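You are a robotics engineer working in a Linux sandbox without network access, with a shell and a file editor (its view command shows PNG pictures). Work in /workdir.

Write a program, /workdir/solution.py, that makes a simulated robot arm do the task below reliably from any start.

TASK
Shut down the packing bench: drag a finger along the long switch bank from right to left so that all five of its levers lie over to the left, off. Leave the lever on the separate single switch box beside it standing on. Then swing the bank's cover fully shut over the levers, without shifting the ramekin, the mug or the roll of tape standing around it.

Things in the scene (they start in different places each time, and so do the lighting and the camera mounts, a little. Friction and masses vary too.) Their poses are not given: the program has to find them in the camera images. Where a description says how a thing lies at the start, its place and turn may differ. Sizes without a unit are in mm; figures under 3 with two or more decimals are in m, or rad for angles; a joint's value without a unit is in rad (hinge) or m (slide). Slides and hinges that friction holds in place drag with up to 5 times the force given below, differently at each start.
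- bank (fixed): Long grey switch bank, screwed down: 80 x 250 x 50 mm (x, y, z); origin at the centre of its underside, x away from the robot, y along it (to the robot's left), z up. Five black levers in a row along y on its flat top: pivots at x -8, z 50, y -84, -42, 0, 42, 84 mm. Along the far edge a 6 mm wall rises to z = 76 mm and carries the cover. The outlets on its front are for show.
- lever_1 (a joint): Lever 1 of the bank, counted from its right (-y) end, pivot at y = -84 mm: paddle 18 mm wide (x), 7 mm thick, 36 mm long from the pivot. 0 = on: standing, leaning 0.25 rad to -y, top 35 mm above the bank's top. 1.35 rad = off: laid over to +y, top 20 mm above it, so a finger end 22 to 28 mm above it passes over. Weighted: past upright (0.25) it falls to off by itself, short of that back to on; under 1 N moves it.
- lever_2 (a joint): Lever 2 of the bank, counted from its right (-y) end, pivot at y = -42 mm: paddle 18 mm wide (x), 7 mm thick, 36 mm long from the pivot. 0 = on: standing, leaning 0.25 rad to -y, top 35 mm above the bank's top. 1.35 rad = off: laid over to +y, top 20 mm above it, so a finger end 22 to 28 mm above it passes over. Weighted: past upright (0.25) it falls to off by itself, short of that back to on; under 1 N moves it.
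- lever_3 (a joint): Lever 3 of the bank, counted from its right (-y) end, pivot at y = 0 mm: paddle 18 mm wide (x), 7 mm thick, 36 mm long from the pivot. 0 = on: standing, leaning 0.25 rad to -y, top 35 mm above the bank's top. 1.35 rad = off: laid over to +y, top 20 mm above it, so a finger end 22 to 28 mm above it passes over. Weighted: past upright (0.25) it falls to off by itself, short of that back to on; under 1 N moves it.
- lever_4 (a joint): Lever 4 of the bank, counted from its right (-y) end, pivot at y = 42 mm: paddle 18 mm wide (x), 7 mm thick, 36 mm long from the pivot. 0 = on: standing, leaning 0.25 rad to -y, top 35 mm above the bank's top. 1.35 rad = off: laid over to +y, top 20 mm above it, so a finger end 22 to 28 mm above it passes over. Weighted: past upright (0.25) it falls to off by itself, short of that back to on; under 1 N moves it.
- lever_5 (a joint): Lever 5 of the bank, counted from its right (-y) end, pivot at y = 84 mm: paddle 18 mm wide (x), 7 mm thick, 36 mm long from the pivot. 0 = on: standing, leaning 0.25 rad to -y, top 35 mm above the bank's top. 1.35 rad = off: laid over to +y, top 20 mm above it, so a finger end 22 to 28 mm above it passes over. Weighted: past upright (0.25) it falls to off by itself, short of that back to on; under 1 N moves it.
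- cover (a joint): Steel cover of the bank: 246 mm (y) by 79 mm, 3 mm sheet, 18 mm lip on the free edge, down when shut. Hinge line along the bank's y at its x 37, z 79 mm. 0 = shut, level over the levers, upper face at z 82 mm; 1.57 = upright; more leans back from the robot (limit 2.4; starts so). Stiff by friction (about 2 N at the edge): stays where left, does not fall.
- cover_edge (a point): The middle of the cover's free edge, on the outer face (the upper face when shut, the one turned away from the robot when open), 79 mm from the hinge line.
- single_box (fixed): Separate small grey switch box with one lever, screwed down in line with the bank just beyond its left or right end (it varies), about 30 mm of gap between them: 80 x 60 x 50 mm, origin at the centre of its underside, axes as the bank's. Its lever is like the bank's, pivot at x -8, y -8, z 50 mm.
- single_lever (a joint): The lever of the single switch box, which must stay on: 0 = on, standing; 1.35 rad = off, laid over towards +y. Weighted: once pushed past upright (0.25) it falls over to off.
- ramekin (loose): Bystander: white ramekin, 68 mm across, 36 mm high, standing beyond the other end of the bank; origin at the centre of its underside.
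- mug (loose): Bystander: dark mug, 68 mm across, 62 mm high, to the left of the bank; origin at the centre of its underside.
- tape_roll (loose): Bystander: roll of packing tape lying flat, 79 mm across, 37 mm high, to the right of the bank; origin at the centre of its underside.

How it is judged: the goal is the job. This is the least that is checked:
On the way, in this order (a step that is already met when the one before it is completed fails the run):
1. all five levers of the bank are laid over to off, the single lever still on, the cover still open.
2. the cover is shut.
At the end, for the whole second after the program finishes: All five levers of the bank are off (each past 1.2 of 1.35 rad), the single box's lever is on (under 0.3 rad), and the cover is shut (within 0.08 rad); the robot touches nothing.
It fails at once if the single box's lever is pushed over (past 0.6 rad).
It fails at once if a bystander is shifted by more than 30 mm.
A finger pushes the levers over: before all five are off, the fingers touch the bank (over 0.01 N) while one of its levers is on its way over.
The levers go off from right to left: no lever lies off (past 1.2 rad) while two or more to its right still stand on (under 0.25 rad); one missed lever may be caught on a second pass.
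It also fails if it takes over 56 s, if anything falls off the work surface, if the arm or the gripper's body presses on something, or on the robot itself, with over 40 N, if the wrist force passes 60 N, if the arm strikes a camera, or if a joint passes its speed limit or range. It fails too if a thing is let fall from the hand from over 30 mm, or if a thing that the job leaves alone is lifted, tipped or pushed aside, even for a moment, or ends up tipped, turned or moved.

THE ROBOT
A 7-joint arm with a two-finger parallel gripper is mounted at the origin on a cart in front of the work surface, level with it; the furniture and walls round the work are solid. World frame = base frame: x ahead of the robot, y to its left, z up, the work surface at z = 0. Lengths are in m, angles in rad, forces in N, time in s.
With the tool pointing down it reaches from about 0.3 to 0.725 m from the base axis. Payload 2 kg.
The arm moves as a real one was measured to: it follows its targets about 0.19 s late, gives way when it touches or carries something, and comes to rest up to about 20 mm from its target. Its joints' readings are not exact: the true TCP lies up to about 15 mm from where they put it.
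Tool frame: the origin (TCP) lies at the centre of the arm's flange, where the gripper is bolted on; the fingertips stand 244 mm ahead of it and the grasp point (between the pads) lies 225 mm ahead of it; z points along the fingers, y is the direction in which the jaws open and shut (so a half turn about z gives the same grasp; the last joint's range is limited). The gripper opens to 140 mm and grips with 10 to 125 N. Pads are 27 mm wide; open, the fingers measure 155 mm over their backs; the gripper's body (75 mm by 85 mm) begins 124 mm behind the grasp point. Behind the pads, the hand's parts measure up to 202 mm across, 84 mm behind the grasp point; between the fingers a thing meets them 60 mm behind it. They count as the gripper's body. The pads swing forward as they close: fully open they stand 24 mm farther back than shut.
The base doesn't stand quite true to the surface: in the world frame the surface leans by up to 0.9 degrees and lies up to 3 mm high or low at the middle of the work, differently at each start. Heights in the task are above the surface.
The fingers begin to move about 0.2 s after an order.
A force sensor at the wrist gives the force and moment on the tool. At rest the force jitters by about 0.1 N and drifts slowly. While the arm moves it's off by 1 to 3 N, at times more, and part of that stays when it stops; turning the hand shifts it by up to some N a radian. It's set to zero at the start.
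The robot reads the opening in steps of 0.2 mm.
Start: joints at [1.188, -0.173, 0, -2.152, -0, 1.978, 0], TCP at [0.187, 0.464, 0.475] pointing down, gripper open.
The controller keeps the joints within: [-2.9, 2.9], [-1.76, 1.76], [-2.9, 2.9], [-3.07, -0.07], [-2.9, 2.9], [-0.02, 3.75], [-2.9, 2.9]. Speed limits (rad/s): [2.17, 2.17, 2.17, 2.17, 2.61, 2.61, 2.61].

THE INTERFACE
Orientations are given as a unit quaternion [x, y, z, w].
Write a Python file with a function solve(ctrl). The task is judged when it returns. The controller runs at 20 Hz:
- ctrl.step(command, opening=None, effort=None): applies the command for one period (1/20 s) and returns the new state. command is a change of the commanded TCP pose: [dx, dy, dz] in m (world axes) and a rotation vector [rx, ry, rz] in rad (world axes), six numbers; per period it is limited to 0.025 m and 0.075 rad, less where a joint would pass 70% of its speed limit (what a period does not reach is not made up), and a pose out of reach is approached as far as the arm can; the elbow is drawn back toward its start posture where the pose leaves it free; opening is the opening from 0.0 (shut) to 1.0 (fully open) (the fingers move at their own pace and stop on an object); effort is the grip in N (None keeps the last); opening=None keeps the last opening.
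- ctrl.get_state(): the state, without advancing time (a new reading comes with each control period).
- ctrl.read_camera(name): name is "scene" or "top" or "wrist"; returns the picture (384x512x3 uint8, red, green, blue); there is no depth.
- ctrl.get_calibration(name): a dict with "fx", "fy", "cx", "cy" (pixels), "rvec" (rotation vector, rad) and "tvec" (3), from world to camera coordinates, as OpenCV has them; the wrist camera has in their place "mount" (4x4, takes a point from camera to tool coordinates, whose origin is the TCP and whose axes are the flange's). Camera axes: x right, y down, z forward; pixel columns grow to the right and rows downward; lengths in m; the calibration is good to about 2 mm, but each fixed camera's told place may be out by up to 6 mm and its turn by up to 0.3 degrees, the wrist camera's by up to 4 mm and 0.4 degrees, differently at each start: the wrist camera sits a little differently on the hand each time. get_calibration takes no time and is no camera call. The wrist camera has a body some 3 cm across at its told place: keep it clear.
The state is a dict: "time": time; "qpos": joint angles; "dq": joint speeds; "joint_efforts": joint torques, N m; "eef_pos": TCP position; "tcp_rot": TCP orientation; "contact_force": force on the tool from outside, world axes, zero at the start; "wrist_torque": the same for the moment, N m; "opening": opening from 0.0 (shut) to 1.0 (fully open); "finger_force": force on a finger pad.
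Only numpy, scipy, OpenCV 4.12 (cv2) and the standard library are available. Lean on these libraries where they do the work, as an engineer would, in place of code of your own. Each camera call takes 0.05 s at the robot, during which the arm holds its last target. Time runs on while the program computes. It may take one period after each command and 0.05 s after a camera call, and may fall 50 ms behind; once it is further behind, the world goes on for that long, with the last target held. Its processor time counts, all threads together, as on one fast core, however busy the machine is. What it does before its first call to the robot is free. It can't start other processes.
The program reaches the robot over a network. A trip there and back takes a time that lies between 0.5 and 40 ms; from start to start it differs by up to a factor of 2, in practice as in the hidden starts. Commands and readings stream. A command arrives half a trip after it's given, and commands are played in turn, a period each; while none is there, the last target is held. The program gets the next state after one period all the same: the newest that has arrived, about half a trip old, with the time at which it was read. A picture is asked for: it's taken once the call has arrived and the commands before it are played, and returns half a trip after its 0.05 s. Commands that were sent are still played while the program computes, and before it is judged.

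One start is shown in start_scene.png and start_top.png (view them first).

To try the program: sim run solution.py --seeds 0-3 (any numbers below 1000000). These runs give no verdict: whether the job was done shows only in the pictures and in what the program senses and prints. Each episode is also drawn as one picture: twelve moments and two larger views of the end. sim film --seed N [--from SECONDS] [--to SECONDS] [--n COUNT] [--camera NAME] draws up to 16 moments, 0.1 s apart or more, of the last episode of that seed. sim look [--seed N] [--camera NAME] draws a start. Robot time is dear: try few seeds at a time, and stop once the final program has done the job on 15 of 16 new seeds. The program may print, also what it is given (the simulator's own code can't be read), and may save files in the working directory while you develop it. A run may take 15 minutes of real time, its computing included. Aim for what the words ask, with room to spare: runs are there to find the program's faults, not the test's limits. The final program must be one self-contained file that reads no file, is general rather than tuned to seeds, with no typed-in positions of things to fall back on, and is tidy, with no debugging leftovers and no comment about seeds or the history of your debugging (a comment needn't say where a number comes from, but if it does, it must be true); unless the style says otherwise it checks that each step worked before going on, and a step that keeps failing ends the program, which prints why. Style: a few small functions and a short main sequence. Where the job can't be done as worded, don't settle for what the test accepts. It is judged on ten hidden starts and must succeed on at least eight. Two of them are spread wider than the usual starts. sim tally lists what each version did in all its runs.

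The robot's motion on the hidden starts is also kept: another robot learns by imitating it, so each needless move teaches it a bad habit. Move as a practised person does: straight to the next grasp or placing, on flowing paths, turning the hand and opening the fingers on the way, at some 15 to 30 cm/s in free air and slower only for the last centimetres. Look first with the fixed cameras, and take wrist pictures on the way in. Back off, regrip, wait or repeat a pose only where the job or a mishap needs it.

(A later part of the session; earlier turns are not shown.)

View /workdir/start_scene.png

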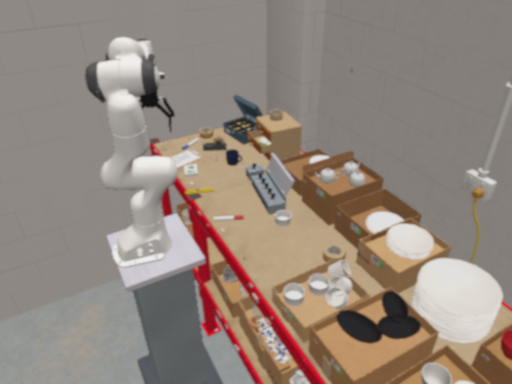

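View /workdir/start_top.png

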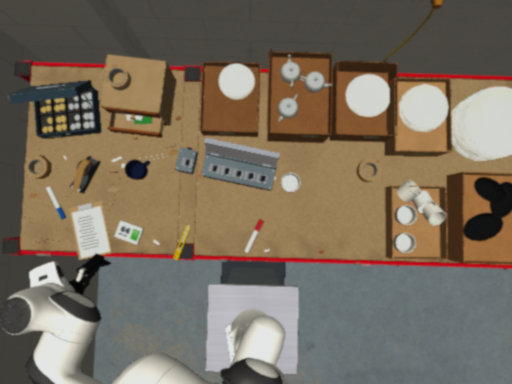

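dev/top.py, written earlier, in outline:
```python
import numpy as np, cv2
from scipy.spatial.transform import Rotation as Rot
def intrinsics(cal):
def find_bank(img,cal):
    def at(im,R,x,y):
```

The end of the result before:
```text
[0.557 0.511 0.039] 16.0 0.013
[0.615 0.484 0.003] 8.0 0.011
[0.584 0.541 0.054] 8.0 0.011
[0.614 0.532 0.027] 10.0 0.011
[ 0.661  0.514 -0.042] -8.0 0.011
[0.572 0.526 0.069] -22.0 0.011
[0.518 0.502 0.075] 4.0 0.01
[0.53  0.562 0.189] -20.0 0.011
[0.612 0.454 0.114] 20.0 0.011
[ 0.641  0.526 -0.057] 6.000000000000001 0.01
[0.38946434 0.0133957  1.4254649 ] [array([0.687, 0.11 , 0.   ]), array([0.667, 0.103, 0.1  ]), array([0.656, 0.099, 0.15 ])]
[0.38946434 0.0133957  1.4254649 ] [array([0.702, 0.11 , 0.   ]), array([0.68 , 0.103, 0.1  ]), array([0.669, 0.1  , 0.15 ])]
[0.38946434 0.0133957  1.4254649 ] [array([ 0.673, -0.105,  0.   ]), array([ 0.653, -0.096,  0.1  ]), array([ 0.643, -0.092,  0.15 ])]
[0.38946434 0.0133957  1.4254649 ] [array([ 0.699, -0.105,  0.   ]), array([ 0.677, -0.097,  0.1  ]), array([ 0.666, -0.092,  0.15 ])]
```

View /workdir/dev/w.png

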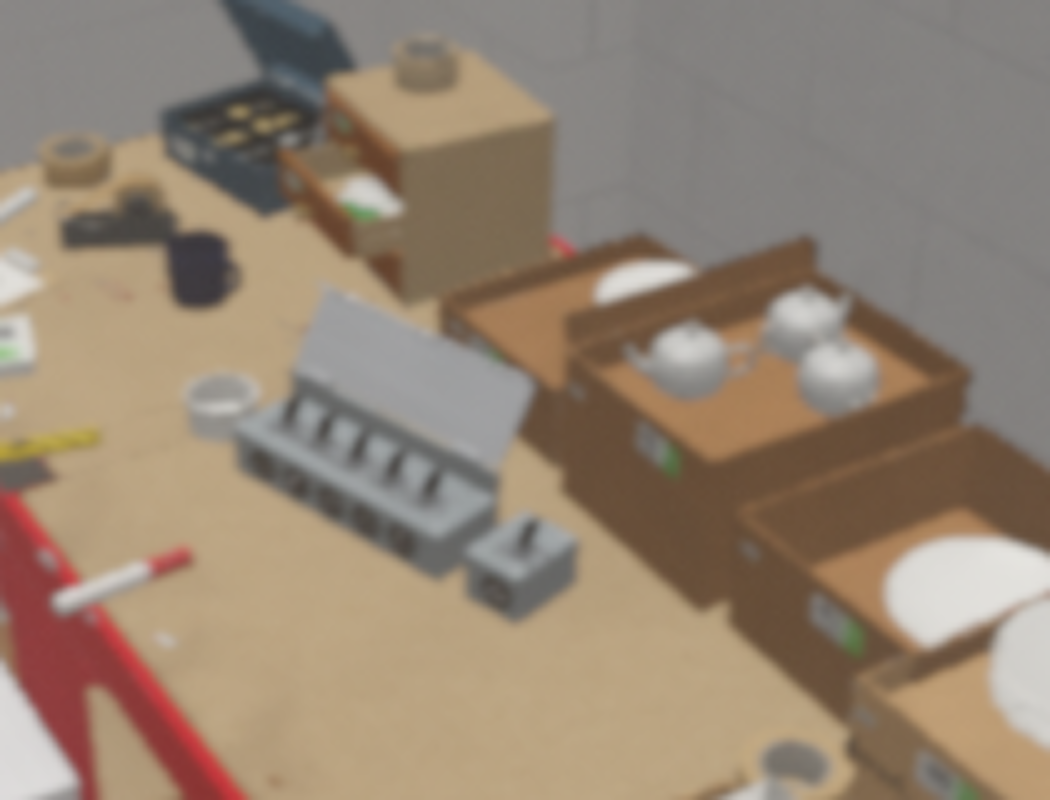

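```bash
cd /workdir; cat dev/top.py | sed '/^if __name__/,$d' > dev/exp1.py; cat >> dev/exp1.py <<'E'
import pickle
def solve(ctrl):
    log=[];pics=[]
    top=ctrl.read_camera('top');cal=ctrl.get_calibration('top')
    _,bx,by,yaw,_=find_bank(top,cal)
    B=Rot.from_euler('z',yaw)
    W=lambda x,y,z:np.array([bx,by,0])+B.apply([x,y,z+0.244])
    s=ctrl.get_state();p=s['eef_pos'].copy();R=Rot.from_quat(s['tcp_rot'])
    Rg=B*Rot.from_euler('x',np.pi)
    def pic():
        s0=ctrl.get_state();im=ctrl.read_camera('wrist');pics.append((im,s0,ctrl.get_state()))
    def go(g,T,hold=0,shots=()):
        nonlocal p,R
        n=int(T*20);p0=p.copy();w=(Rg*R.inv()).as_rotvec();u0=0
        for i in range(1,n+1+hold):
            t=min(i/n,1);u=t**3*(10-15*t+6*t*t)
            s=ctrl.step(np.r_[(g-p0)*(u-u0),w*(u-u0)],opening=0.0,effort=40);u0=u
            log.append((p0+(g-p0)*u,s))
            if i in shots:pic()
        p=g;R=Rg
    pic()
    go(W(-.008,0,.2),3,10,(40,50));pic()
    go(W(-.008,-.12,.16),1.2,10,(12,));pic()
    go(W(-.008,-.12,.115),.8,20);pic()
    go(W(-.008,.09,.115),2.5,10,(25,));pic()
    go(W(-.008,.09,.18),.8,10);pic()
    go(W(.1,.09,.19),1,10);pic()
    pickle.dump(dict(log=log,pics=pics,bank=(bx,by,yaw),wcal=ctrl.get_calibration('wrist'),top=top,cal=cal,Rg=Rg.as_quat()),open(f'/workdir/dev/e1_{int(bx*1000)}.pkl','wb'))
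E
sim run dev/exp1.py --seeds 0-1; ls dev pics
python -c "import matplotlib" 
```

```text
seed 0: ran (14.72 s)
  peaks (forces smoothed over 0.04 s; joint_speed as a share of its limit): {'wrist_N': 1.63, 'joint_speed': 0.32}
seed 1: ran (14.72 s)
  peaks (forces smoothed over 0.04 s; joint_speed as a share of its limit): {'wrist_N': 1.59, 'joint_speed': 0.31}
seed 0 drawn, picture: /workdir/pics/film_4_0.png
seed 1 drawn, picture: /workdir/pics/film_4_1.png
2 run
dev:
e1_484.pkl
e1_511.pkl
exp1.py
g_0_49516.pkl
g_1_49551.pkl
grab.py
m.png
top.py
w.png

pics:
film_4_0.png
film_4_1.png
look_1.png
look_2.png
look_3.png
look_4.png
look_5.png
look_6.png
look_7.png
look_8.png
Traceback (most recent call last):
  File "<string>", line 1, in <module>
    import matplotlib
ModuleNotFoundError: No module named 'matplotlib'
```

```bash
cd /workdir; python -c "
import pickle,numpy as np,cv2
from scipy.spatial.transform import Rotation as Rot
np.set_printoptions(precision=1,suppress=True,linewidth=200)
d=pickle.load(open('dev/e1_511.pkl','rb'))
L=d['log']
for i in range(0,len(L),4):
    c,s=L[i];cd=L[max(i-3,0)][0]
    print(i,round(s['time'],3),c*1e3,(s['eef_pos']-c)*1e3,(s['eef_pos']-cd)*1e3,(Rot.from_quat(s['tcp_rot'])*Rot.from_quat(d['Rg']).inv()).as_rotvec()*1e3,s['contact_force'],round(s['opening'],3))
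for p in d['pics']:print(p[1]['time'],p[2]['time'])
ims=[p[0][...,::-1] for p in d['pics']][1:10]
cv2.imwrite('dev/m.png',np.vstack([np.hstack(ims[k:k+3]) for k in(0,3,6)]))
d=pickle.load(open('dev/e1_484.pkl','rb'))
cv2.imwrite('dev/w.png',cv2.resize(d['pics'][4][0][...,::-1],None,fx=3,fy=3,interpolation=cv2.INTER_CUBIC))
"
```

View /workdir/dev/m.png

View /workdir/dev/w.png

View /workdir/pics/film_4_0.png

```text
0 0.15 [186.8 464.  473.3] [ 0.  0. -0.] [ 0.  0. -0.] [ -2.5   2.8 908.7] [-0.   0.1 -0.1] 1.0
4 0.35 [188.4 461.9 473.1] [-1.6  2.2  0.1] [-0.1  0.1  0. ] [ -2.5   2.8 908.7] [ 0.1  0.3 -0.3] 0.93
8 0.55 [195.3 452.7 472.5] [-7.5 10.8  0.2] [-1.8  3.1 -0.3] [ -3.    3.9 906.8] [-0.5  0.2 -0.3] 0.573
12 0.75 [209.5 433.5 471.2] [-14.   25.   -1.7] [-2.6  9.6 -2.8] [ -5.9  11.  889.2] [-1.   0.6  0.1] 0.215
16 0.95 [231.7 403.5 469.1] [-18.9  38.6  -2.9] [-1.5 15.1 -4.5] [ -7.2  20.3 844.9] [-0.7  0.2 -0.5] 0.0
20 1.15 [261.3 363.6 466.4] [-23.3  48.2  -1.3] [-0.5 17.4 -3.4] [ -5.8  25.7 775.6] [ 0.2  0.6 -0.2] 0.0
24 1.35 [296.5 315.9 463.1] [-26.7  54.    0.5] [ 0.2 17.7 -2. ] [ -7.7  26.7 685.3] [-0.3  0.8 -1. ] 0.0
28 1.55 [335.2 263.8 459.5] [-29.1  56.1   1.6] [ 0.1 16.6 -1.1] [ -9.   26.7 574.5] [ 0.4  0.7 -0.1] 0.0
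32 1.75 [374.5 210.6 455.9] [-30.3  54.6   2. ] [-0.8 14.8 -0.7] [ -6.1  24.3 458.5] [ 0.8  0.6 -0.7] 0.0
36 1.95 [411.8 160.3 452.5] [-30.6  49.2   2.5] [-2.9 11.8 -0.1] [  0.8  20.4 345.8] [ 2.5 -0.2 -0.7] 0.0
40 2.208 [444.5 116.2 449.4] [-26.6  25.5   1.1] [-2.6 -6.9 -1.1] [ 17.2  10.6 213.4] [ 0.7 -2.1 -0.1] 0.0
44 2.408 [470.5  81.  447. ] [-32.6  29.    0.6] [-13.7   3.6  -1.1] [ 16.1   7.  145.8] [ 1.5 -0.5 -0.4] 0.0
48 2.608 [488.8  56.4 445.3] [-28.   23.3   0.5] [-15.1   5.9  -0.7] [ 4.   1.7 80.8] [ 1.8 -1.5 -0.4] 0.0
52 2.858 [499.1  42.4 444.4] [-17.    9.8  -1.3] [-10.    0.3  -1.9] [-6.   3.1 24.5] [ 1.7 -1.7  0. ] 0.0
56 3.058 [502.9  37.3 444. ] [-11.8   5.   -2.2] [-9.4  1.8 -2.4] [-6.5  5.   0.1] [ 2.5 -1.2 -0.1] 0.0
60 3.258 [503.3  36.8 444. ] [-7.6 -0.1 -2.6] [-7.5 -0.2 -2.6] [ -6.9   5.6 -11.6] [ 2.  -1.4  0.1] 0.0
64 3.458 [503.3  36.8 444. ] [-6.7  0.2 -2.5] [-6.7  0.2 -2.5] [ -7.7   5.6 -13.4] [ 1.4 -1.1  0.2] 0.0
68 3.658 [503.3  36.8 444. ] [-6.8  0.9 -2.4] [-6.8  0.9 -2.4] [ -8.2   5.4 -13.3] [ 1.4 -1.2 -0.1] 0.0
72 3.908 [503.8  34.9 443.4] [-7.3  2.5 -1.7] [-6.8  0.6 -2.3] [ -8.5   5.5 -13.5] [ 1.5 -1.1 -0.2] 0.0
76 4.108 [508.3  19.2 437.9] [-11.3  15.6   3. ] [-7.4  2.1 -1.6] [ -8.8   5.9 -12.7] [ 1.6 -0.4  0.3] 0.0
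80 4.308 [517.3 -11.9 427.1] [-16.3  30.8   8.9] [-9.3  6.3  0.4] [ -8.4   4.4 -11.7] [ 1.6 -0.5 -0.4] 0.0
84 4.558 [527.3 -46.8 415. ] [-16.8  29.6   8.3] [-9.4  3.6 -0.7] [ -8.1   5.5 -13.1] [ 2.  -0.5 -0.7] 0.0
88 4.758 [534.3 -71.1 406.6] [-15.6  25.5   6.6] [-10.8   8.8   0.8] [ -6.8   6.  -12.8] [ 1.8 -1.7 -0.3] 0.0
92 4.958 [536.4 -78.5 404. ] [-10.7   8.9   0.5] [-9.6  4.9 -0.9] [ -7.1   8.5 -14.4] [ 1.8 -1.9 -0.4] 0.0
96 5.158 [536.4 -78.6 404. ] [-7.3  0.5 -3. ] [-7.3  0.5 -3. ] [ -8.3  11.3 -15.6] [ 1.3 -2.  -0.5] 0.0
100 5.358 [536.4 -78.6 404. ] [-6.3  1.8 -2.5] [-6.3  1.8 -2.5] [ -8.8  10.  -12.8] [ 1.6 -1.1  0.1] 0.0
104 5.617 [536.4 -78.6 403.9] [-6.1  2.4 -2.2] [-6.1  2.4 -2.3] [ -8.9   9.5 -11.6] [ 1.5 -1.3  0.1] 0.0
108 5.817 [536.4 -78.6 395.9] [-6.1  2.1  5.7] [-6.1  2.1 -1.6] [ -8.9   9.7 -12.2] [ 1.8 -1.3  0. ] 0.0
112 6.017 [536.4 -78.6 376.3] [-4.   1.9 20.3] [-4.   1.9  5. ] [ -9.4   8.1 -13.5] [ 1.6 -0.9  0.7] 0.0
116 6.217 [536.4 -78.6 361.2] [-1.2  1.8 17.3] [-1.2  1.8  7.1] [-10.8   9.2 -13.7] [ 1.9 -2.3  0.2] 0.0
120 6.417 [536.4 -78.6 359. ] [-0.1  1.7  1.8] [-0.1  1.7  1.1] [-12.6  15.4 -13.5] [ 1.2 -1.3 -1. ] 0.0
124 6.617 [536.4 -78.6 359. ] [ 0.4  1.6 -1.5] [ 0.4  1.6 -1.5] [-12.8  16.3 -13.5] [ 1.7 -1.1  0.1] 0.0
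128 6.817 [536.4 -78.6 359. ] [ 0.5  1.5 -1.6] [ 0.5  1.5 -1.6] [-12.   15.5 -13.7] [ 1.7 -1.1 -0.1] 0.0
132 7.017 [536.4 -78.6 359. ] [ 0.5  1.4 -1.6] [ 0.5  1.4 -1.6] [-11.2  15.3 -13.7] [ 1.5 -1.1 -0.1] 0.0
136 7.217 [536.4 -78.6 359. ] [ 0.5  1.5 -1.7] [ 0.5  1.5 -1.7] [-10.4  15.2 -13.6] [ 1.4 -1.  -0.1] 0.0
140 7.467 [536.4 -78.5 359. ] [ 0.5  1.4 -1.7] [ 0.5  1.4 -1.7] [ -9.5  15.2 -13.6] [ 1.7 -1.3 -0.1] 0.0
144 7.667 [535.9 -76.8 359. ] [ 1.1 -0.2 -1.8] [ 0.6  1.4 -1.8] [ -9.   15.1 -13.5] [ 1.8 -1.1 -0.4] 0.0
148 7.867 [533.9 -69.7 359. ] [ 3.3 -5.7 -1.8] [ 1.6  0.3 -1.8] [ -8.3  15.1 -10.3] [ 2.  -1.5  0.1] 0.0
152 8.067 [529.8 -55.5 359. ] [  7.8 -13.4  -2.7] [ 4.5 -2.  -2.7] [-7.2 16.6  1.8] [ 1.6 -1.3  0.1] 0.0
156 8.267 [523.7 -34.2 359. ] [ 12.7 -21.8  -5.4] [ 7.9 -5.2 -5.4] [-5.  19.9 18.6] [ 1.9 -1.6 -0.2] 0.0
160 8.467 [516.   -7.4 359. ] [ 15.6 -28.7  -6.2] [ 9.7 -8.2 -6.2] [-2.2 21.2 20.9] [ 1.6 -2.  -0.2] 0.0
164 8.667 [507.4  22.4 359. ] [ 16.8 -31.   -5.5] [10.3 -8.5 -5.5] [-0.8 20.9 21.2] [ 1.7 -2.  -0.7] 0.0
168 8.917 [498.9  52.1 359. ] [ 15.2 -26.4  -4.8] [ 8.8 -4.2 -4.8] [-1.3 20.1 22.9] [ 1.5 -1.6  0.3] 0.0
172 9.117 [491.2  78.9 359. ] [ 15.1 -27.3  -4.8] [ 9.5 -7.6 -4.8] [-2.8 19.9 22.1] [ 1.5 -1.9  0.1] 0.0
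176 9.317 [485.1 100.2 359. ] [ 13.2 -20.9  -4.8] [ 8.8 -5.5 -4.8] [-4.9 19.2 23.5] [ 1.8 -0.9 -0.3] 0.0
180 9.517 [481.  114.5 359. ] [ 10.7 -13.9  -4.5] [ 7.8 -3.9 -4.5] [-6.7 18.3 24.3] [ 1.5 -1.1 -0.5] 0.0
184 9.717 [479.  121.6 359. ] [ 8.6 -8.  -4.5] [ 7.2 -3.3 -4.5] [-7.7 17.6 24. ] [ 1.4 -1.3 -0.5] 0.0
188 9.917 [478.5 123.3 359. ] [ 7.2 -3.6 -4.5] [ 6.9 -2.7 -4.5] [-8.  17.4 23.5] [ 1.7 -1.2  0.2] 0.0
192 10.117 [478.5 123.3 359. ] [ 6.7 -2.  -4.6] [ 6.7 -2.  -4.6] [-8.1 17.4 23.3] [ 1.8 -1.5  0.1] 0.0
196 10.317 [478.5 123.3 359. ] [ 6.6 -1.6 -4.6] [ 6.6 -1.6 -4.6] [-8.1 17.3 23.4] [ 1.7 -1.7  0. ] 0.0
200 10.567 [478.5 123.3 359.1] [ 6.4 -0.7 -4.7] [ 6.4 -0.7 -4.5] [-8.1 17.3 23.8] [ 1.6 -1.4 -0. ] 0.0
204 10.767 [478.5 123.3 370.7] [  6.3  -0.6 -15.8] [ 6.3 -0.6 -5.2] [-7.8 16.5 23.8] [ 1.5 -1.3 -0.1] 0.0
208 10.967 [478.5 123.3 399. ] [  5.8  -0.9 -35.8] [  5.8  -0.9 -13.6] [-5.4  1.7 23.3] [ 2.2 -1.  -1.3] 0.0
212 11.167 [478.5 123.3 420.8] [  3.8  -1.4 -32.2] [  3.8  -1.4 -17.5] [-6.1 -7.  22.8] [ 0.9 -1.  -0.7] 0.0
216 11.367 [478.5 123.3 424. ] [  2.1  -1.6 -10. ] [ 2.1 -1.6 -9. ] [ -5.2 -16.5  22.1] [ 1.3 -1.4  1. ] 0.0
220 11.567 [478.5 123.3 424. ] [ 1.  -1.8 -5.2] [ 1.  -1.8 -5.2] [ -4.9 -17.9  22.2] [ 1.7 -1.  -0.6] 0.0
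224 11.767 [478.5 123.3 424. ] [ 0.9 -1.9 -5.2] [ 0.9 -1.9 -5.2] [ -4.6 -16.7  22.1] [ 1.8 -1.2 -0.3] 0.0
228 12.025 [481.3 124.1 424.3] [-1.9 -2.7 -5.5] [ 0.9 -1.9 -5.2] [ -4.1 -16.5  22.2] [ 1.8 -1.3 -0.4] 0.0
232 12.225 [502.9 130.3 426.4] [-22.7  -8.6  -6.7] [-4.3 -3.3 -4.9] [ -3.3 -18.4  22.5] [ 0.9 -1.2 -0.4] 0.0
236 12.425 [540.1 141.  429.9] [-45.1 -14.4  -4.1] [-16.5  -6.2  -1.4] [  1.1 -27.4  22.8] [ 0.6 -1.  -0.3] 0.0
240 12.625 [571.6 150.  433. ] [-43.7 -13.7  -1.6] [-21.5  -7.3   0.5] [  6.9 -30.2  22.2] [ 1.3 -1.1  0.1] 0.0
244 12.825 [582.2 153.  434. ] [-21.4  -7.7  -3. ] [-15.5  -6.   -2.4] [ 10.7 -24.7  21.4] [ 2.5 -1.1  0.1] 0.0
248 13.025 [582.3 153.1 434. ] [-5.6 -3.6 -6. ] [-5.6 -3.6 -6. ] [ 11.1 -17.7  21.2] [ 2.4 -1.6 -0.2] 0.0
252 13.225 [582.3 153.1 434. ] [-3.2 -2.8 -5.7] [-3.2 -2.8 -5.7] [ 10.6 -15.4  21.3] [ 1.6 -1.5  0.2] 0.0
0.05 0.1
2.1 2.1583
2.6583 2.7083
3.7083 3.7583
4.3583 4.4083
5.5083 5.5667
7.3667 7.4167
8.6667 8.7167
10.4667 10.5167
11.8167 11.875
13.375 13.425
```

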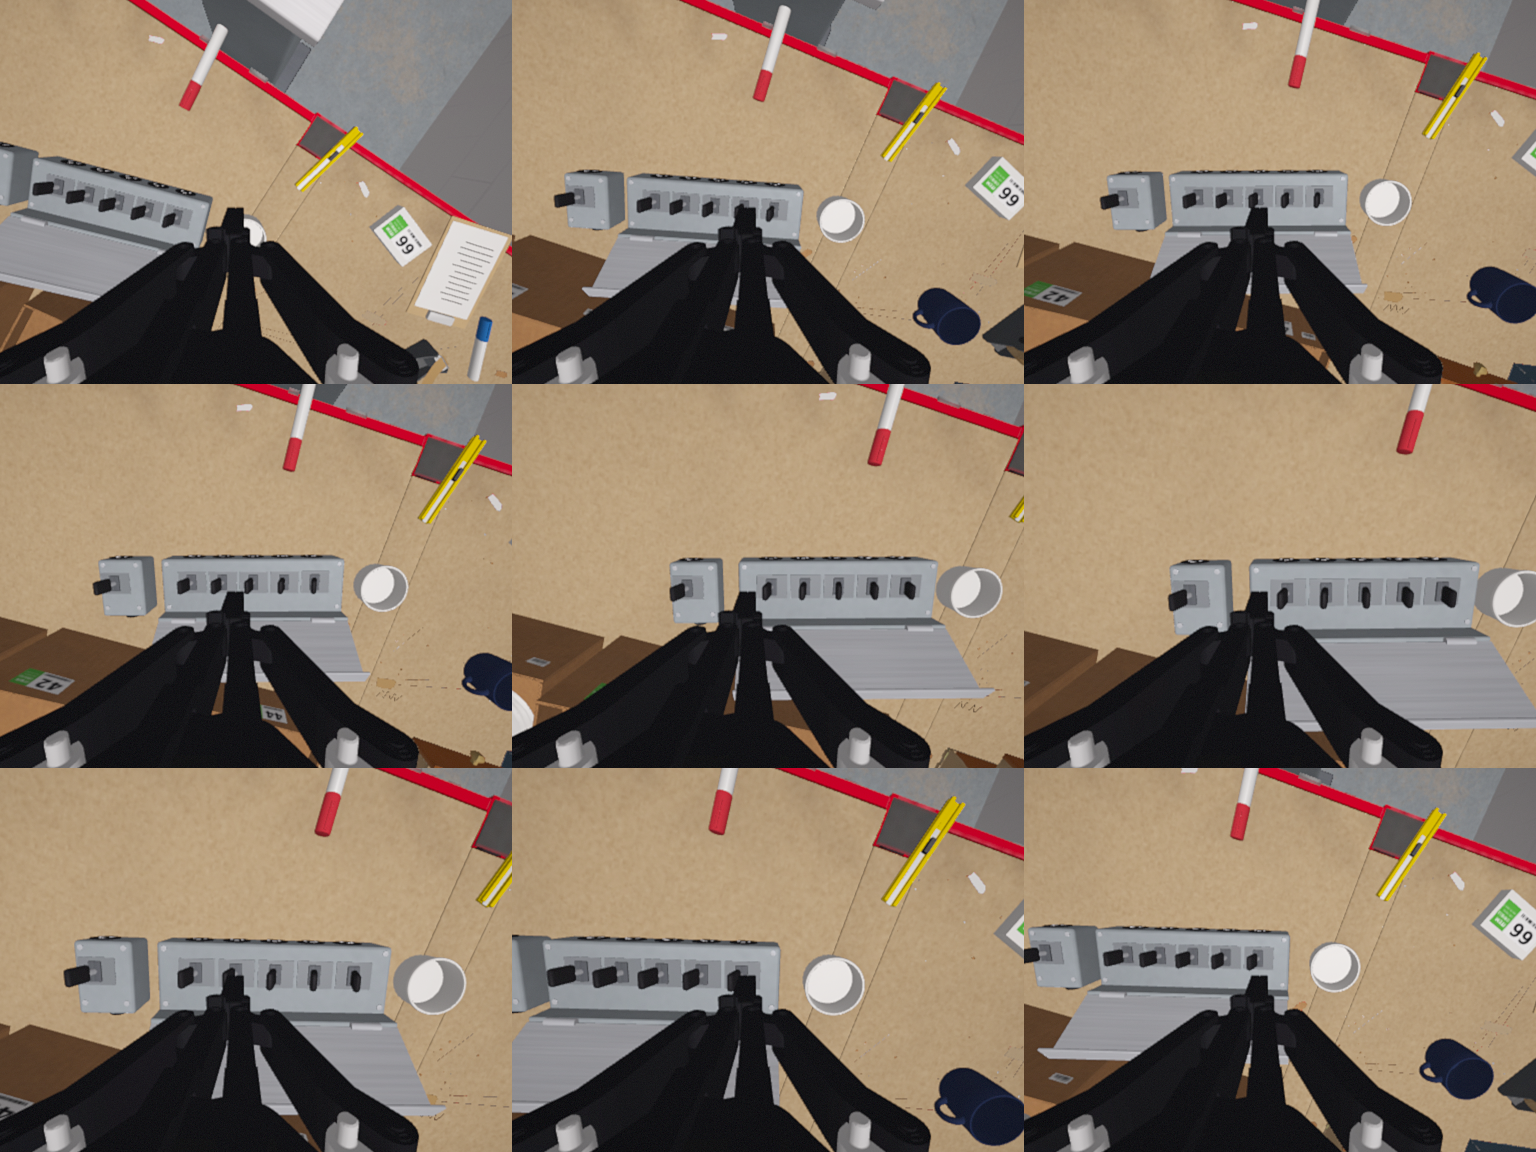

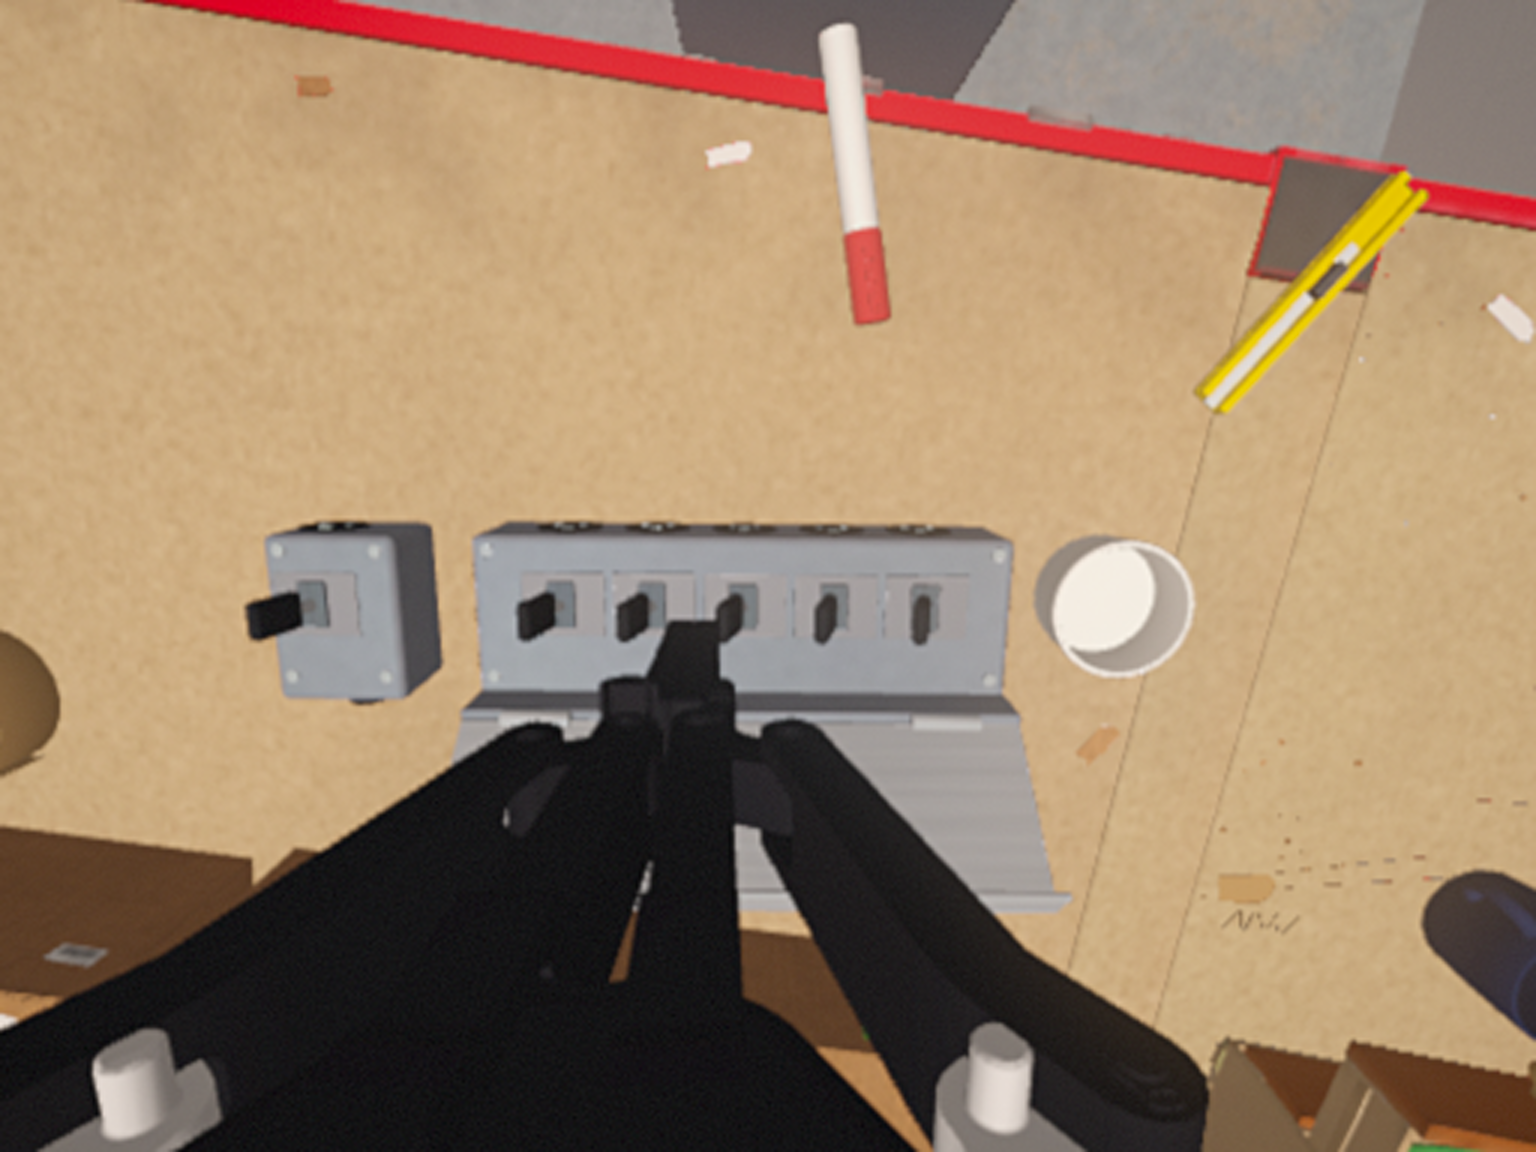

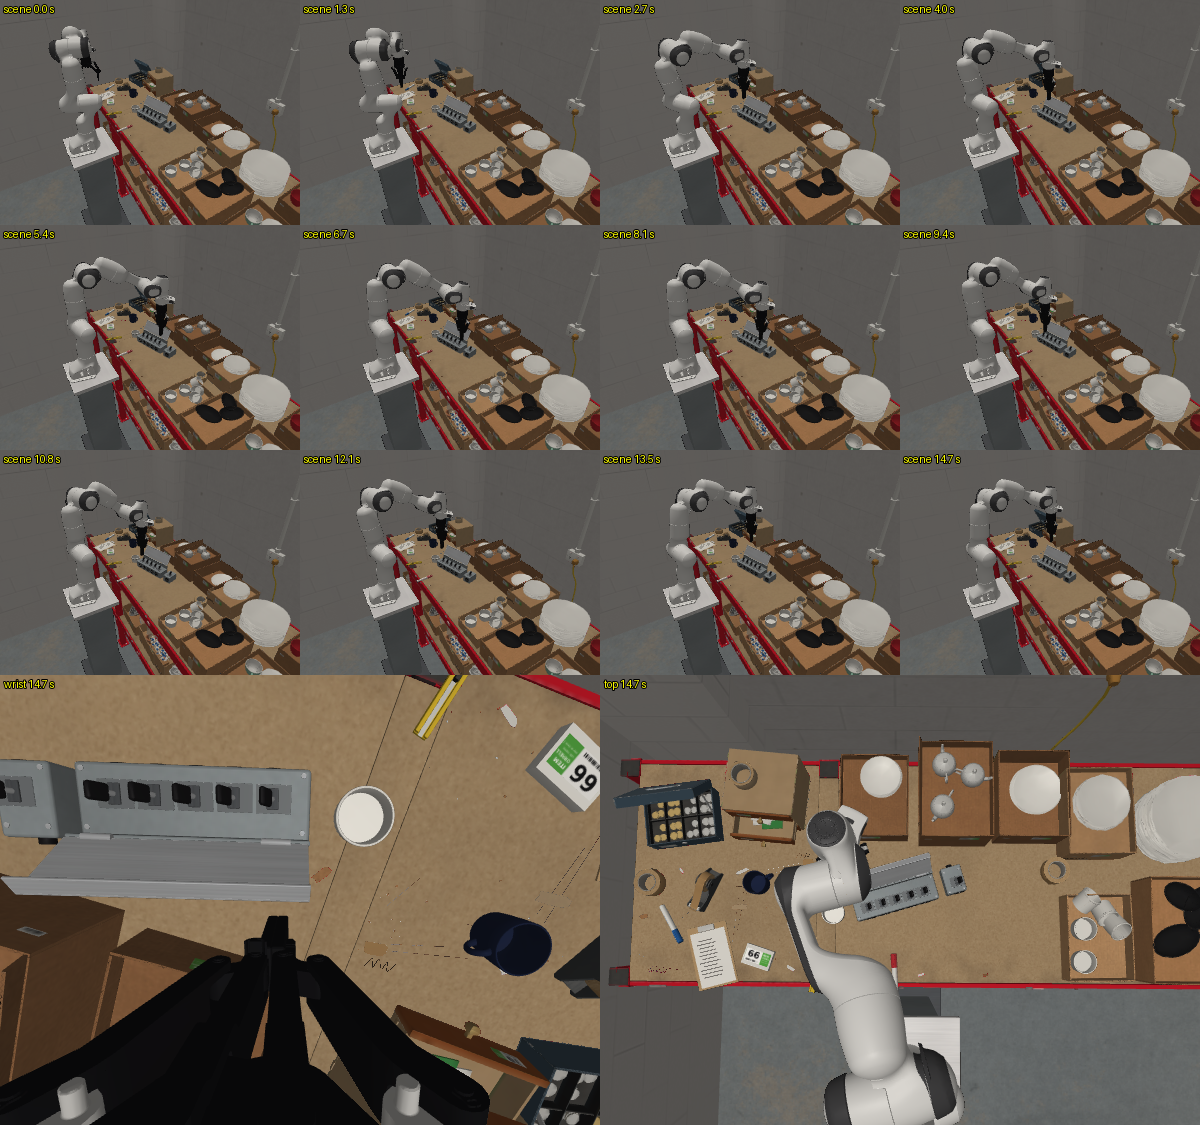

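```bash
cd /workdir; python -c "
import pickle,numpy as np,cv2
rows=[]
for f in('511','484'):
    d=pickle.load(open(f'dev/e1_{f}.pkl','rb'))
    up=lambda im,k:cv2.resize(np.ascontiguousarray(im[...,::-1]),None,fx=k,fy=k,interpolation=cv2.INTER_CUBIC)
    rows.append(up(d['pics'][6][0][170:250,210:470],6))
    rows.append(up(d['pics'][0][0][195:265,105:365],6))
    print(d['pics'][6][0][208,255:345].max(1))
cv2.imwrite('dev/m.png',np.vstack(rows))
"
```

View /workdir/dev/m.png

```text
[ 36  25  26  28  28  25  29  26  60 129 126 117 115 117 147 158 155 155
 155 155 156 156 156 156 155 155 162 171 174 174 170 159 155 155 156 155
 156 156 157 159 142  95  42  26  32  30  31  26  30  88 114 116 121 149
 156 156 156 156 155 155 156 156 156 156 157 169 175 174 146 153 158 155
 155 155 154 156 154 156 157 114  98 117  93  46  15  23  30  32  32  32]
[134 135 134 134 135 162 172 171 170 170 171 171 170 169 170 170 171 167
 174 178 175 171 172 170 169 169 170 170 170 171 170 145 130 135 135 129
 122 129 134 137 134 134 134 131 159 168 168 167 169 168 168 168 168 168
 168 159 167 172 171 174 170 168 169 168 167 167 167 168 168 146 128 130
 134 136 134 125 122 131 137 135 133 133 158 167 166 165 166 166 165 166]
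```

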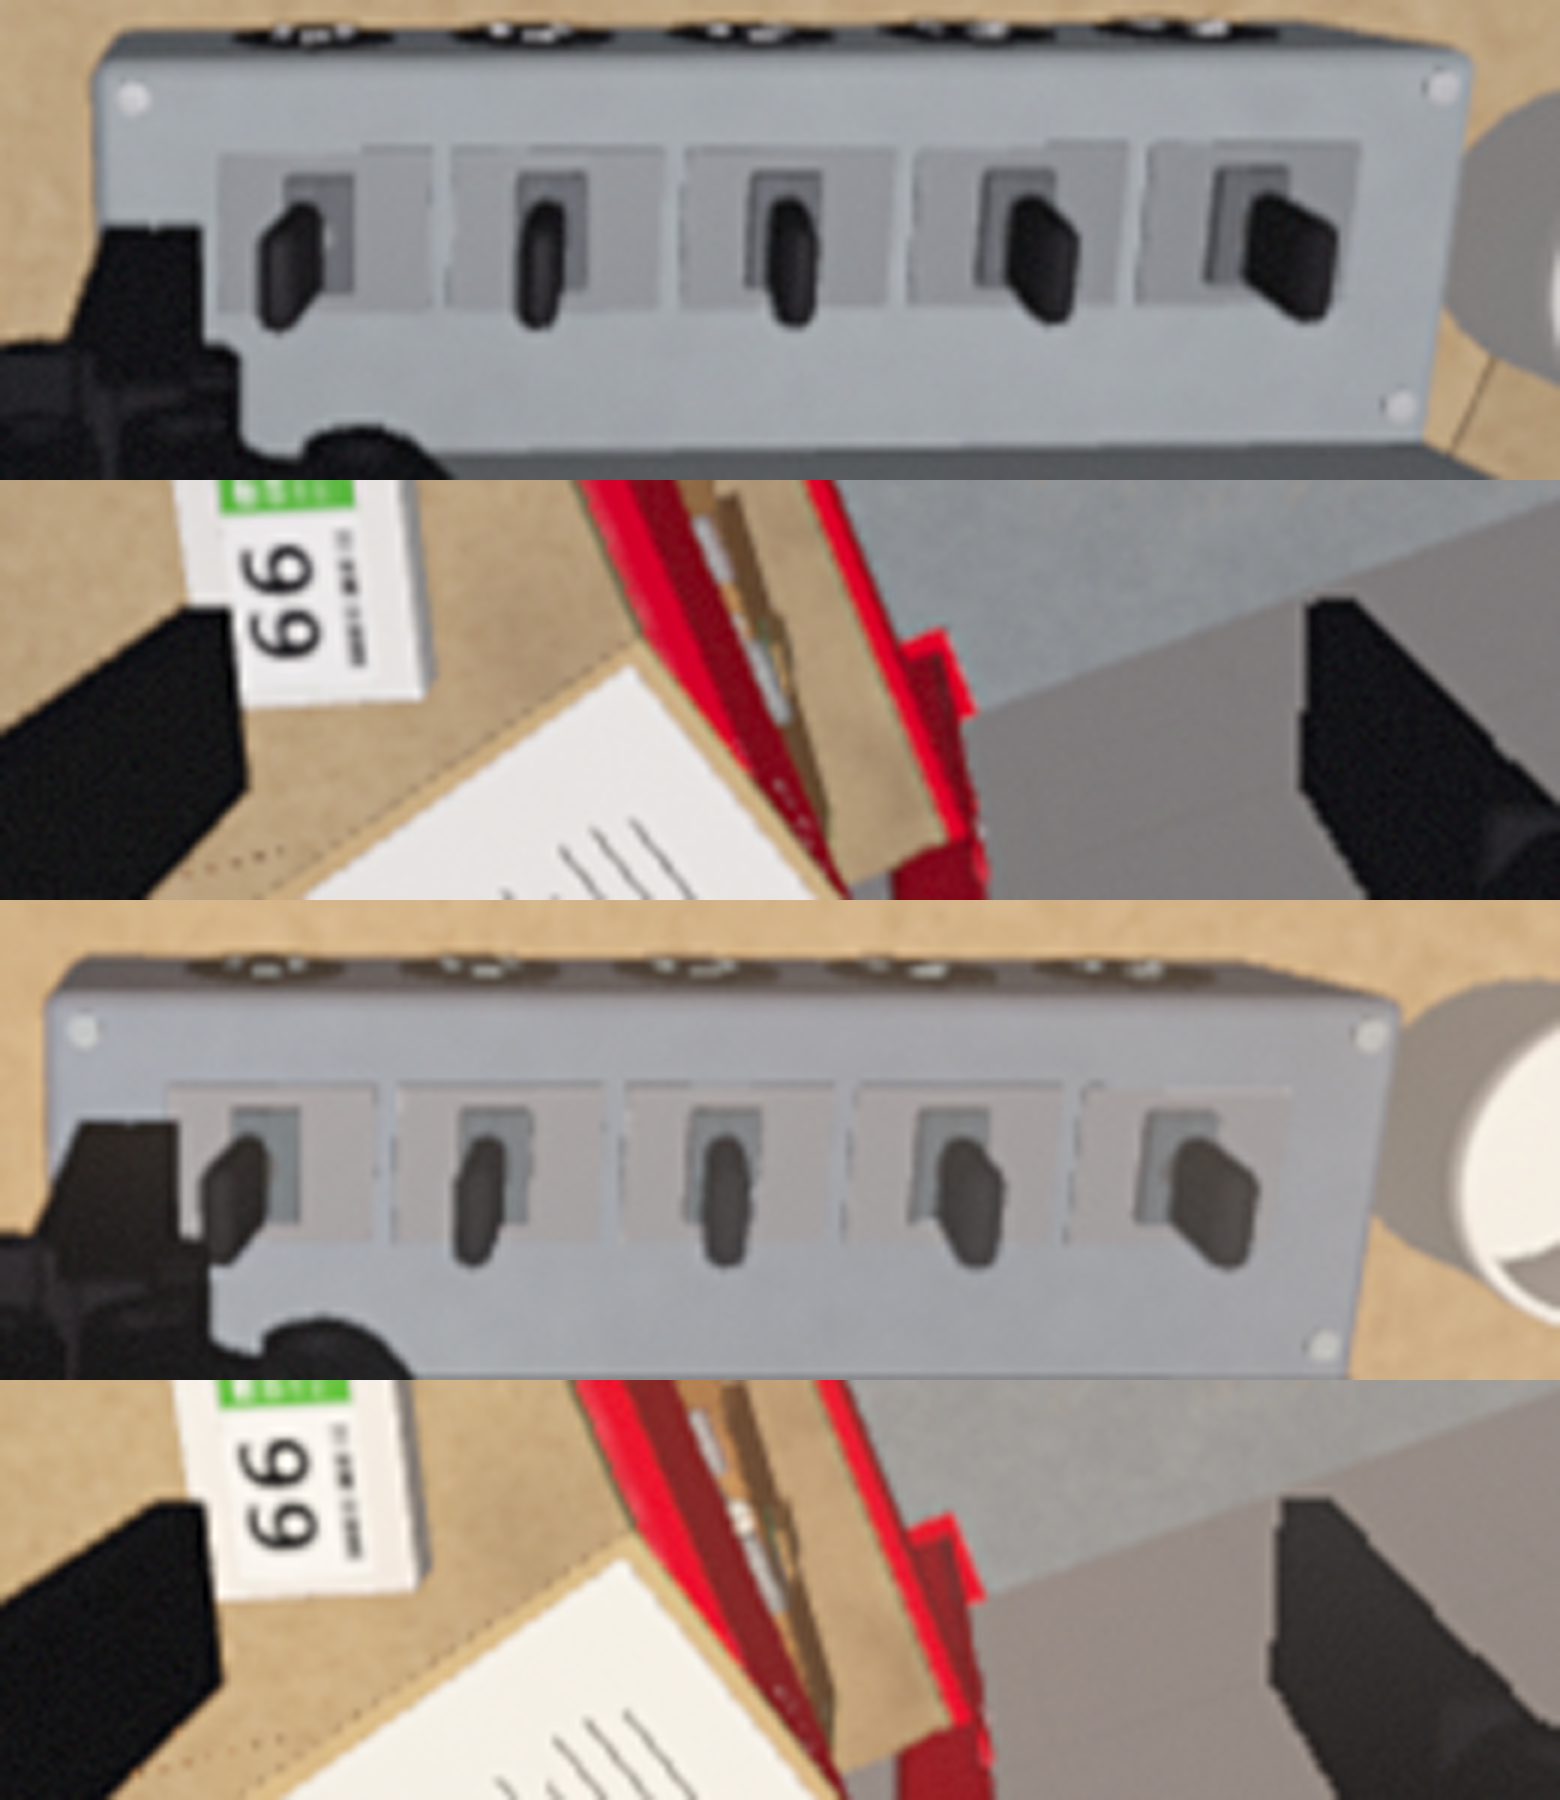

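```bash
cd /workdir; cat > dev/vis.py <<'E'
import numpy as np, cv2, pickle, time
from scipy.spatial.transform import Rotation as Rot
from scipy.optimize import least_squares
from scipy.ndimage import map_coordinates
from top import *
np.set_printoptions(precision=2,suppress=True,linewidth=200)
def pose(p,R):
    T=np.eye(4);T[:3,:3]=R.as_matrix();T[:3,3]=p;return T
def project(K,cam,pts):
    c=(pts-cam[:3,3])@cam[:3,:3]
    return (c@K.T)[...,:2]/c[...,2:]
def calibrate_mount(img,K,mount):
    lum=img.max(2).astype(np.float32)
    g=np.arange(-9,9.01,.2)
    shifts=np.stack(np.meshgrid(g,g),-1).reshape(-1,1,2)
    corners,seen=[],[]
    for side in(-1,1):
        inner=[(x,side*.070,.220) for x in np.linspace(-.011,.011,16)]
        front=[(-.0135,side*y,.220) for y in np.linspace(.071,.075,6)]
        uv=project(K,mount,np.array(inner+front))
        out=np.array([(side,0)]*16+[(0,-1)]*6)*.8
        smp=lambda d:cv2.remap(lum,(uv+shifts+d).astype(np.float32),None,cv2.INTER_CUBIC)
        sc=(smp(out)-smp(-out)).sum(1)
        corners.append(inner[0]);seen.append(uv[0]+shifts[sc.argmax(),0]);print(shifts[sc.argmax(),0],sc.max()/22)
    moved=lambda d:pose(d,Rot.identity())@mount
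    r=least_squares(lambda d:(project(K,moved(d),np.array(corners))-seen).ravel(),np.zeros(3))
    print('mount',r.x*1e3,r.fun)
    return moved(r.x)
def paddle(r,a=0):
    return np.c_[np.full(5,-.008),LEVER_Y+r*np.sin(a-.25),np.full(5,.05+r*np.cos(a-.25))]
def blobs(img,uv):
    lum=img.max(2)
    black=np.median(lum[-20:,200:260])
    x,y,w,h=cv2.boundingRect(uv.astype(np.float32))
    grey=np.median(lum[max(y-8,0):y+h+8,max(x,0):x+w])
    m=cv2.morphologyEx((lum<black+.42*(grey-black)).astype(np.uint8),cv2.MORPH_OPEN,np.ones((3,3)))
    n,lab,st,c=cv2.connectedComponentsWithStats(m)
    k=(st[:,4]>40)&(st[:,4]<700)
    return c[k],st[k,4],m
if __name__=='__main__':
  for f in('511','484'):
    d=pickle.load(open(f'dev/e1_{f}.pkl','rb'));K=intrinsics(d['wcal'])
    t=time.process_time();M=calibrate_mount(d['pics'][0][0],K,d['wcal']['mount']);print(time.process_time()-t)
    B0=pose([*d['bank'][:2],0],Rot.from_euler('z',d['bank'][2]))
    for i,(im,s0,s1) in enumerate(d['pics'][1:],1):
        cam=pose(s1['eef_pos'],Rot.from_quat(s1['tcp_rot']))@M
        uv=project(K,np.linalg.inv(B0)@cam,paddle(.024))
        c,a,m=blobs(im,uv)
        best=None
        for sft in (c[None]-uv[:,None]).reshape(-1,2):
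            if np.linalg.norm(sft)>30:continue
            D=np.linalg.norm(uv[:,None]+sft-c[None],axis=2)
            sc=np.minimum(D.min(1),8).sum()+.1*np.linalg.norm(sft)
            if best is None or sc<best[0]:best=(sc,D)
        ok=best[1].min(1)<8;j=best[1].argmin(1)[ok]
        def Bf(p):return B0@pose(p[:3],Rot.from_rotvec([0,0,p[3]]))
        r=least_squares(lambda p:(project(K,np.linalg.inv(Bf(p))@cam,paddle(.024)[ok])-c[j]).ravel(),np.zeros(4))
        # screws
        sc=np.array([[-.033,-.118,.051],[-.033,.118,.051],[.026,-.118,.051],[.026,.118,.051]])
        su=project(K,np.linalg.inv(Bf(r.x))@cam,sc)
        g=cv2.GaussianBlur(im.mean(2),(0,0),1.3)-cv2.GaussianBlur(im.mean(2),(0,0),2.6)
        obs=[]
        for u in su:
            x,y=np.round(u).astype(int)
            if not 8<x<500: obs.append(None);continue
            P=cv2.resize(g[y-4:y+5,x-4:x+5],None,fx=9,fy=9,interpolation=cv2.INTER_CUBIC)
            _,v,_,l=cv2.minMaxLoc(P);o=np.array([x,y])+(np.array(l)-40)/9
            obs.append(o if im[y,x].max()>100 and np.abs(np.array(l)-40).max()<33 else None)
        d.setdefault('obs',[]).append((np.linalg.inv(Bf(r.x))@cam,ok,c[j],obs))
        print(i,ok*1,a[j],r.x*1e3,'rms %.2f'%np.sqrt(np.mean(r.fun**2)),'v',(s1['eef_pos']-s0['eef_pos'])*20e3,[None if o is None else o-u for o,u in zip(obs,su)])
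    pickle.dump((K,d['obs']),open(f'dev/obs_{f}.pkl','wb'))
E
python dev/vis.py
```

```text
[1.2 4.4] 90.24102
[-0.2  5.4] 163.17598
mount [-3.26  0.52  2.4 ] [ 0.   0.5 -0.  -0.5]
0.03570322400000003
1 [1 1 1 1 1] [234 209 180 151 123] [ -0.4  -22.7    9.79 -32.59] rms 0.05 v [ 154.52 -298.63  -27.97] [array([-0.54, -0.16]), array([-0.65, -0.01]), array([-0.98,  1.78]), array([0.39, 2.68])]
2 [1 1 1 0 1] [177 149 120  90] [  2.38 -18.69   8.73 -21.  ] rms 0.09 v [  98.26 -131.96  -11.46] [array([-0.13,  0.27]), array([-0.98, -0.29]), array([-0.67,  2.02]), array([-1.32,  2.22])]
3 [1 1 0 1 1] [158 134  95  80] [  0.42 -10.65   8.04  -5.09] rms 0.08 v [-0.07 -0.84  0.62] [array([-0.14, -0.42]), array([-1.16,  0.09]), array([-0.31,  1.69]), array([-0.88,  1.94])]
4 [1 1 1 1 1] [155 130 102  89  78] [  0.29 -18.3    4.49  -2.82] rms 0.15 v [  37.91 -145.89  -49.64] [array([-0.3 , -0.43]), array([-1.08,  0.25]), array([-0.65,  1.89]), array([-1.18,  2.17])]
5 [1 1 1 1 1] [127 105 100 121 157] [  0.56 -10.61   3.79  -5.26] rms 0.14 v [ 0.02 -0.1  -0.1 ] [array([-0.52, -0.2 ]), array([-1.13, -0.05]), None, array([-1.02,  1.8 ])]
6 [1 1 1 1 1] [184 141 152 202 254] [ 0.68 -9.54  4.17 -1.37] rms 0.16 v [-0.04 -0.04 -0.35] [array([-0.05, -0.67]), array([-1.38, -0.03]), None, array([-1.16,  1.74])]
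7 [1 0 1 1 1] [266 160 139 176] [ 0.52 -1.23  7.06 -3.13] rms 0.18 v [-42.07 154.25   3.43] [array([ 0.24, -0.4 ]), array([-1.86,  0.  ]), array([-0.6 ,  2.13]), array([-1.5 ,  1.48])]
8 [1 1 1 1 0] [445 388 320 263] [ 0.12 -6.64 11.09 -3.8 ] rms 0.07 v [-1.    3.94  0.17] [array([-1.03, -0.2 ]), array([-1.54, -0.3 ]), array([-1.26,  1.67]), None]
9 [1 1 1 1 1] [253 221 184 153 132] [ 0.35 -8.46 10.96 -6.48] rms 0.11 v [-0.18  0.15  0.13] [array([-1.03, -0.15]), array([-0.77, -0.13]), array([-1.03,  1.57]), array([-1.24,  1.39])]
10 [1 1 1 1 1] [301 261 219 178 152] [  0.61  -8.23  10.87 -12.76] rms 0.07 v [0.43 0.27 1.84] [array([-0.43,  0.1 ]), array([-1.44, -0.13]), array([-1.18,  0.91]), array([-1.1 ,  0.87])]
[-3.6  4.2] 82.823326
[-4.4  4.6] 170.06259
mount [-3.09 -3.06  1.66] [ 0.   0.2 -0.  -0.2]
0.030531979000000042
1 [1 1 1 1 1] [234 206 177 156 128] [  7.63 -30.23   6.47 -54.67] rms 0.06 v [ 117.36 -270.91  -15.09] [array([-0.57,  0.25]), array([-0.64, -0.33]), array([-1.31,  2.69]), None]
2 [1 1 1 0 0] [173 152 126] [ 11.02 -25.82   5.75 -34.44] rms 0.07 v [  89.91 -142.43  -10.8 ] [array([-0.54, -0.07]), array([-1.21, -0.18]), array([-0.74,  2.88]), array([-1.14,  0.23])]
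3 [1 1 0 1 1] [160 131  98  66] [  8.77 -16.95   5.34 -20.03] rms 0.15 v [-0.19 -0.55  0.43] [array([-0.2, -0.3]), array([-1.32, -0.04]), array([-0.2 ,  2.45]), array([-1.35,  1.75])]
4 [1 1 0 1 1] [146 123  88  67] [  8.5  -24.79   2.77 -17.3 ] rms 0.09 v [  23.08 -174.33  -58.37] [array([-0.15, -0.45]), array([-1.39,  0.43]), array([-0.22,  2.94]), array([-1.74,  2.  ])]
5 [1 1 1 1 1] [130  97  86 100  86] [  9.57 -17.08  -0.26 -13.31] rms 0.39 v [-0.14  0.44  1.6 ] [array([-0.62, -1.25]), array([-0.41,  0.38]), None, array([-0.92,  2.41])]
6 [0 1 1 1 1] [136 128 168 154] [  9.97 -15.22  -1.93  -6.88] rms 0.46 v [ 0.05 -0.03  0.17] [array([-1.68, -1.73]), array([0.32, 0.47]), None, array([-0.89,  2.77])]
7 [1 0 1 1 1] [258 167 128 141] [  8.67  -8.05   4.45 -15.75] rms 0.21 v [-20.73 157.79   3.85] [array([-0.35, -0.15]), array([-1.93,  0.4 ]), None, array([-2.08,  1.68])]
8 [0 1 1 1 0] [387 334 273] [  8.   -13.17   7.94 -16.83] rms 0.09 v [-0.52  3.11  0.39] [array([-2.2 , -0.45]), array([-1.79,  0.27]), None, array([-0.57, -0.91])]
9 [1 1 1 1 1] [256 224 190 156 126] [  8.11 -14.46   8.33 -18.13] rms 0.07 v [-0.02 -0.12  0.14] [array([-0.39,  0.07]), array([-1.47,  0.08]), None, array([-1.64,  1.86])]
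10 [1 1 1 1 1] [310 273 226 179 109] [  8.95 -13.04  10.4  -24.49] rms 0.19 v [0.34 0.29 1.28] [array([-0.18,  0.27]), array([-2.83, -0.18]), array([-0.27,  1.29]), array([-2.61,  0.56])]
```

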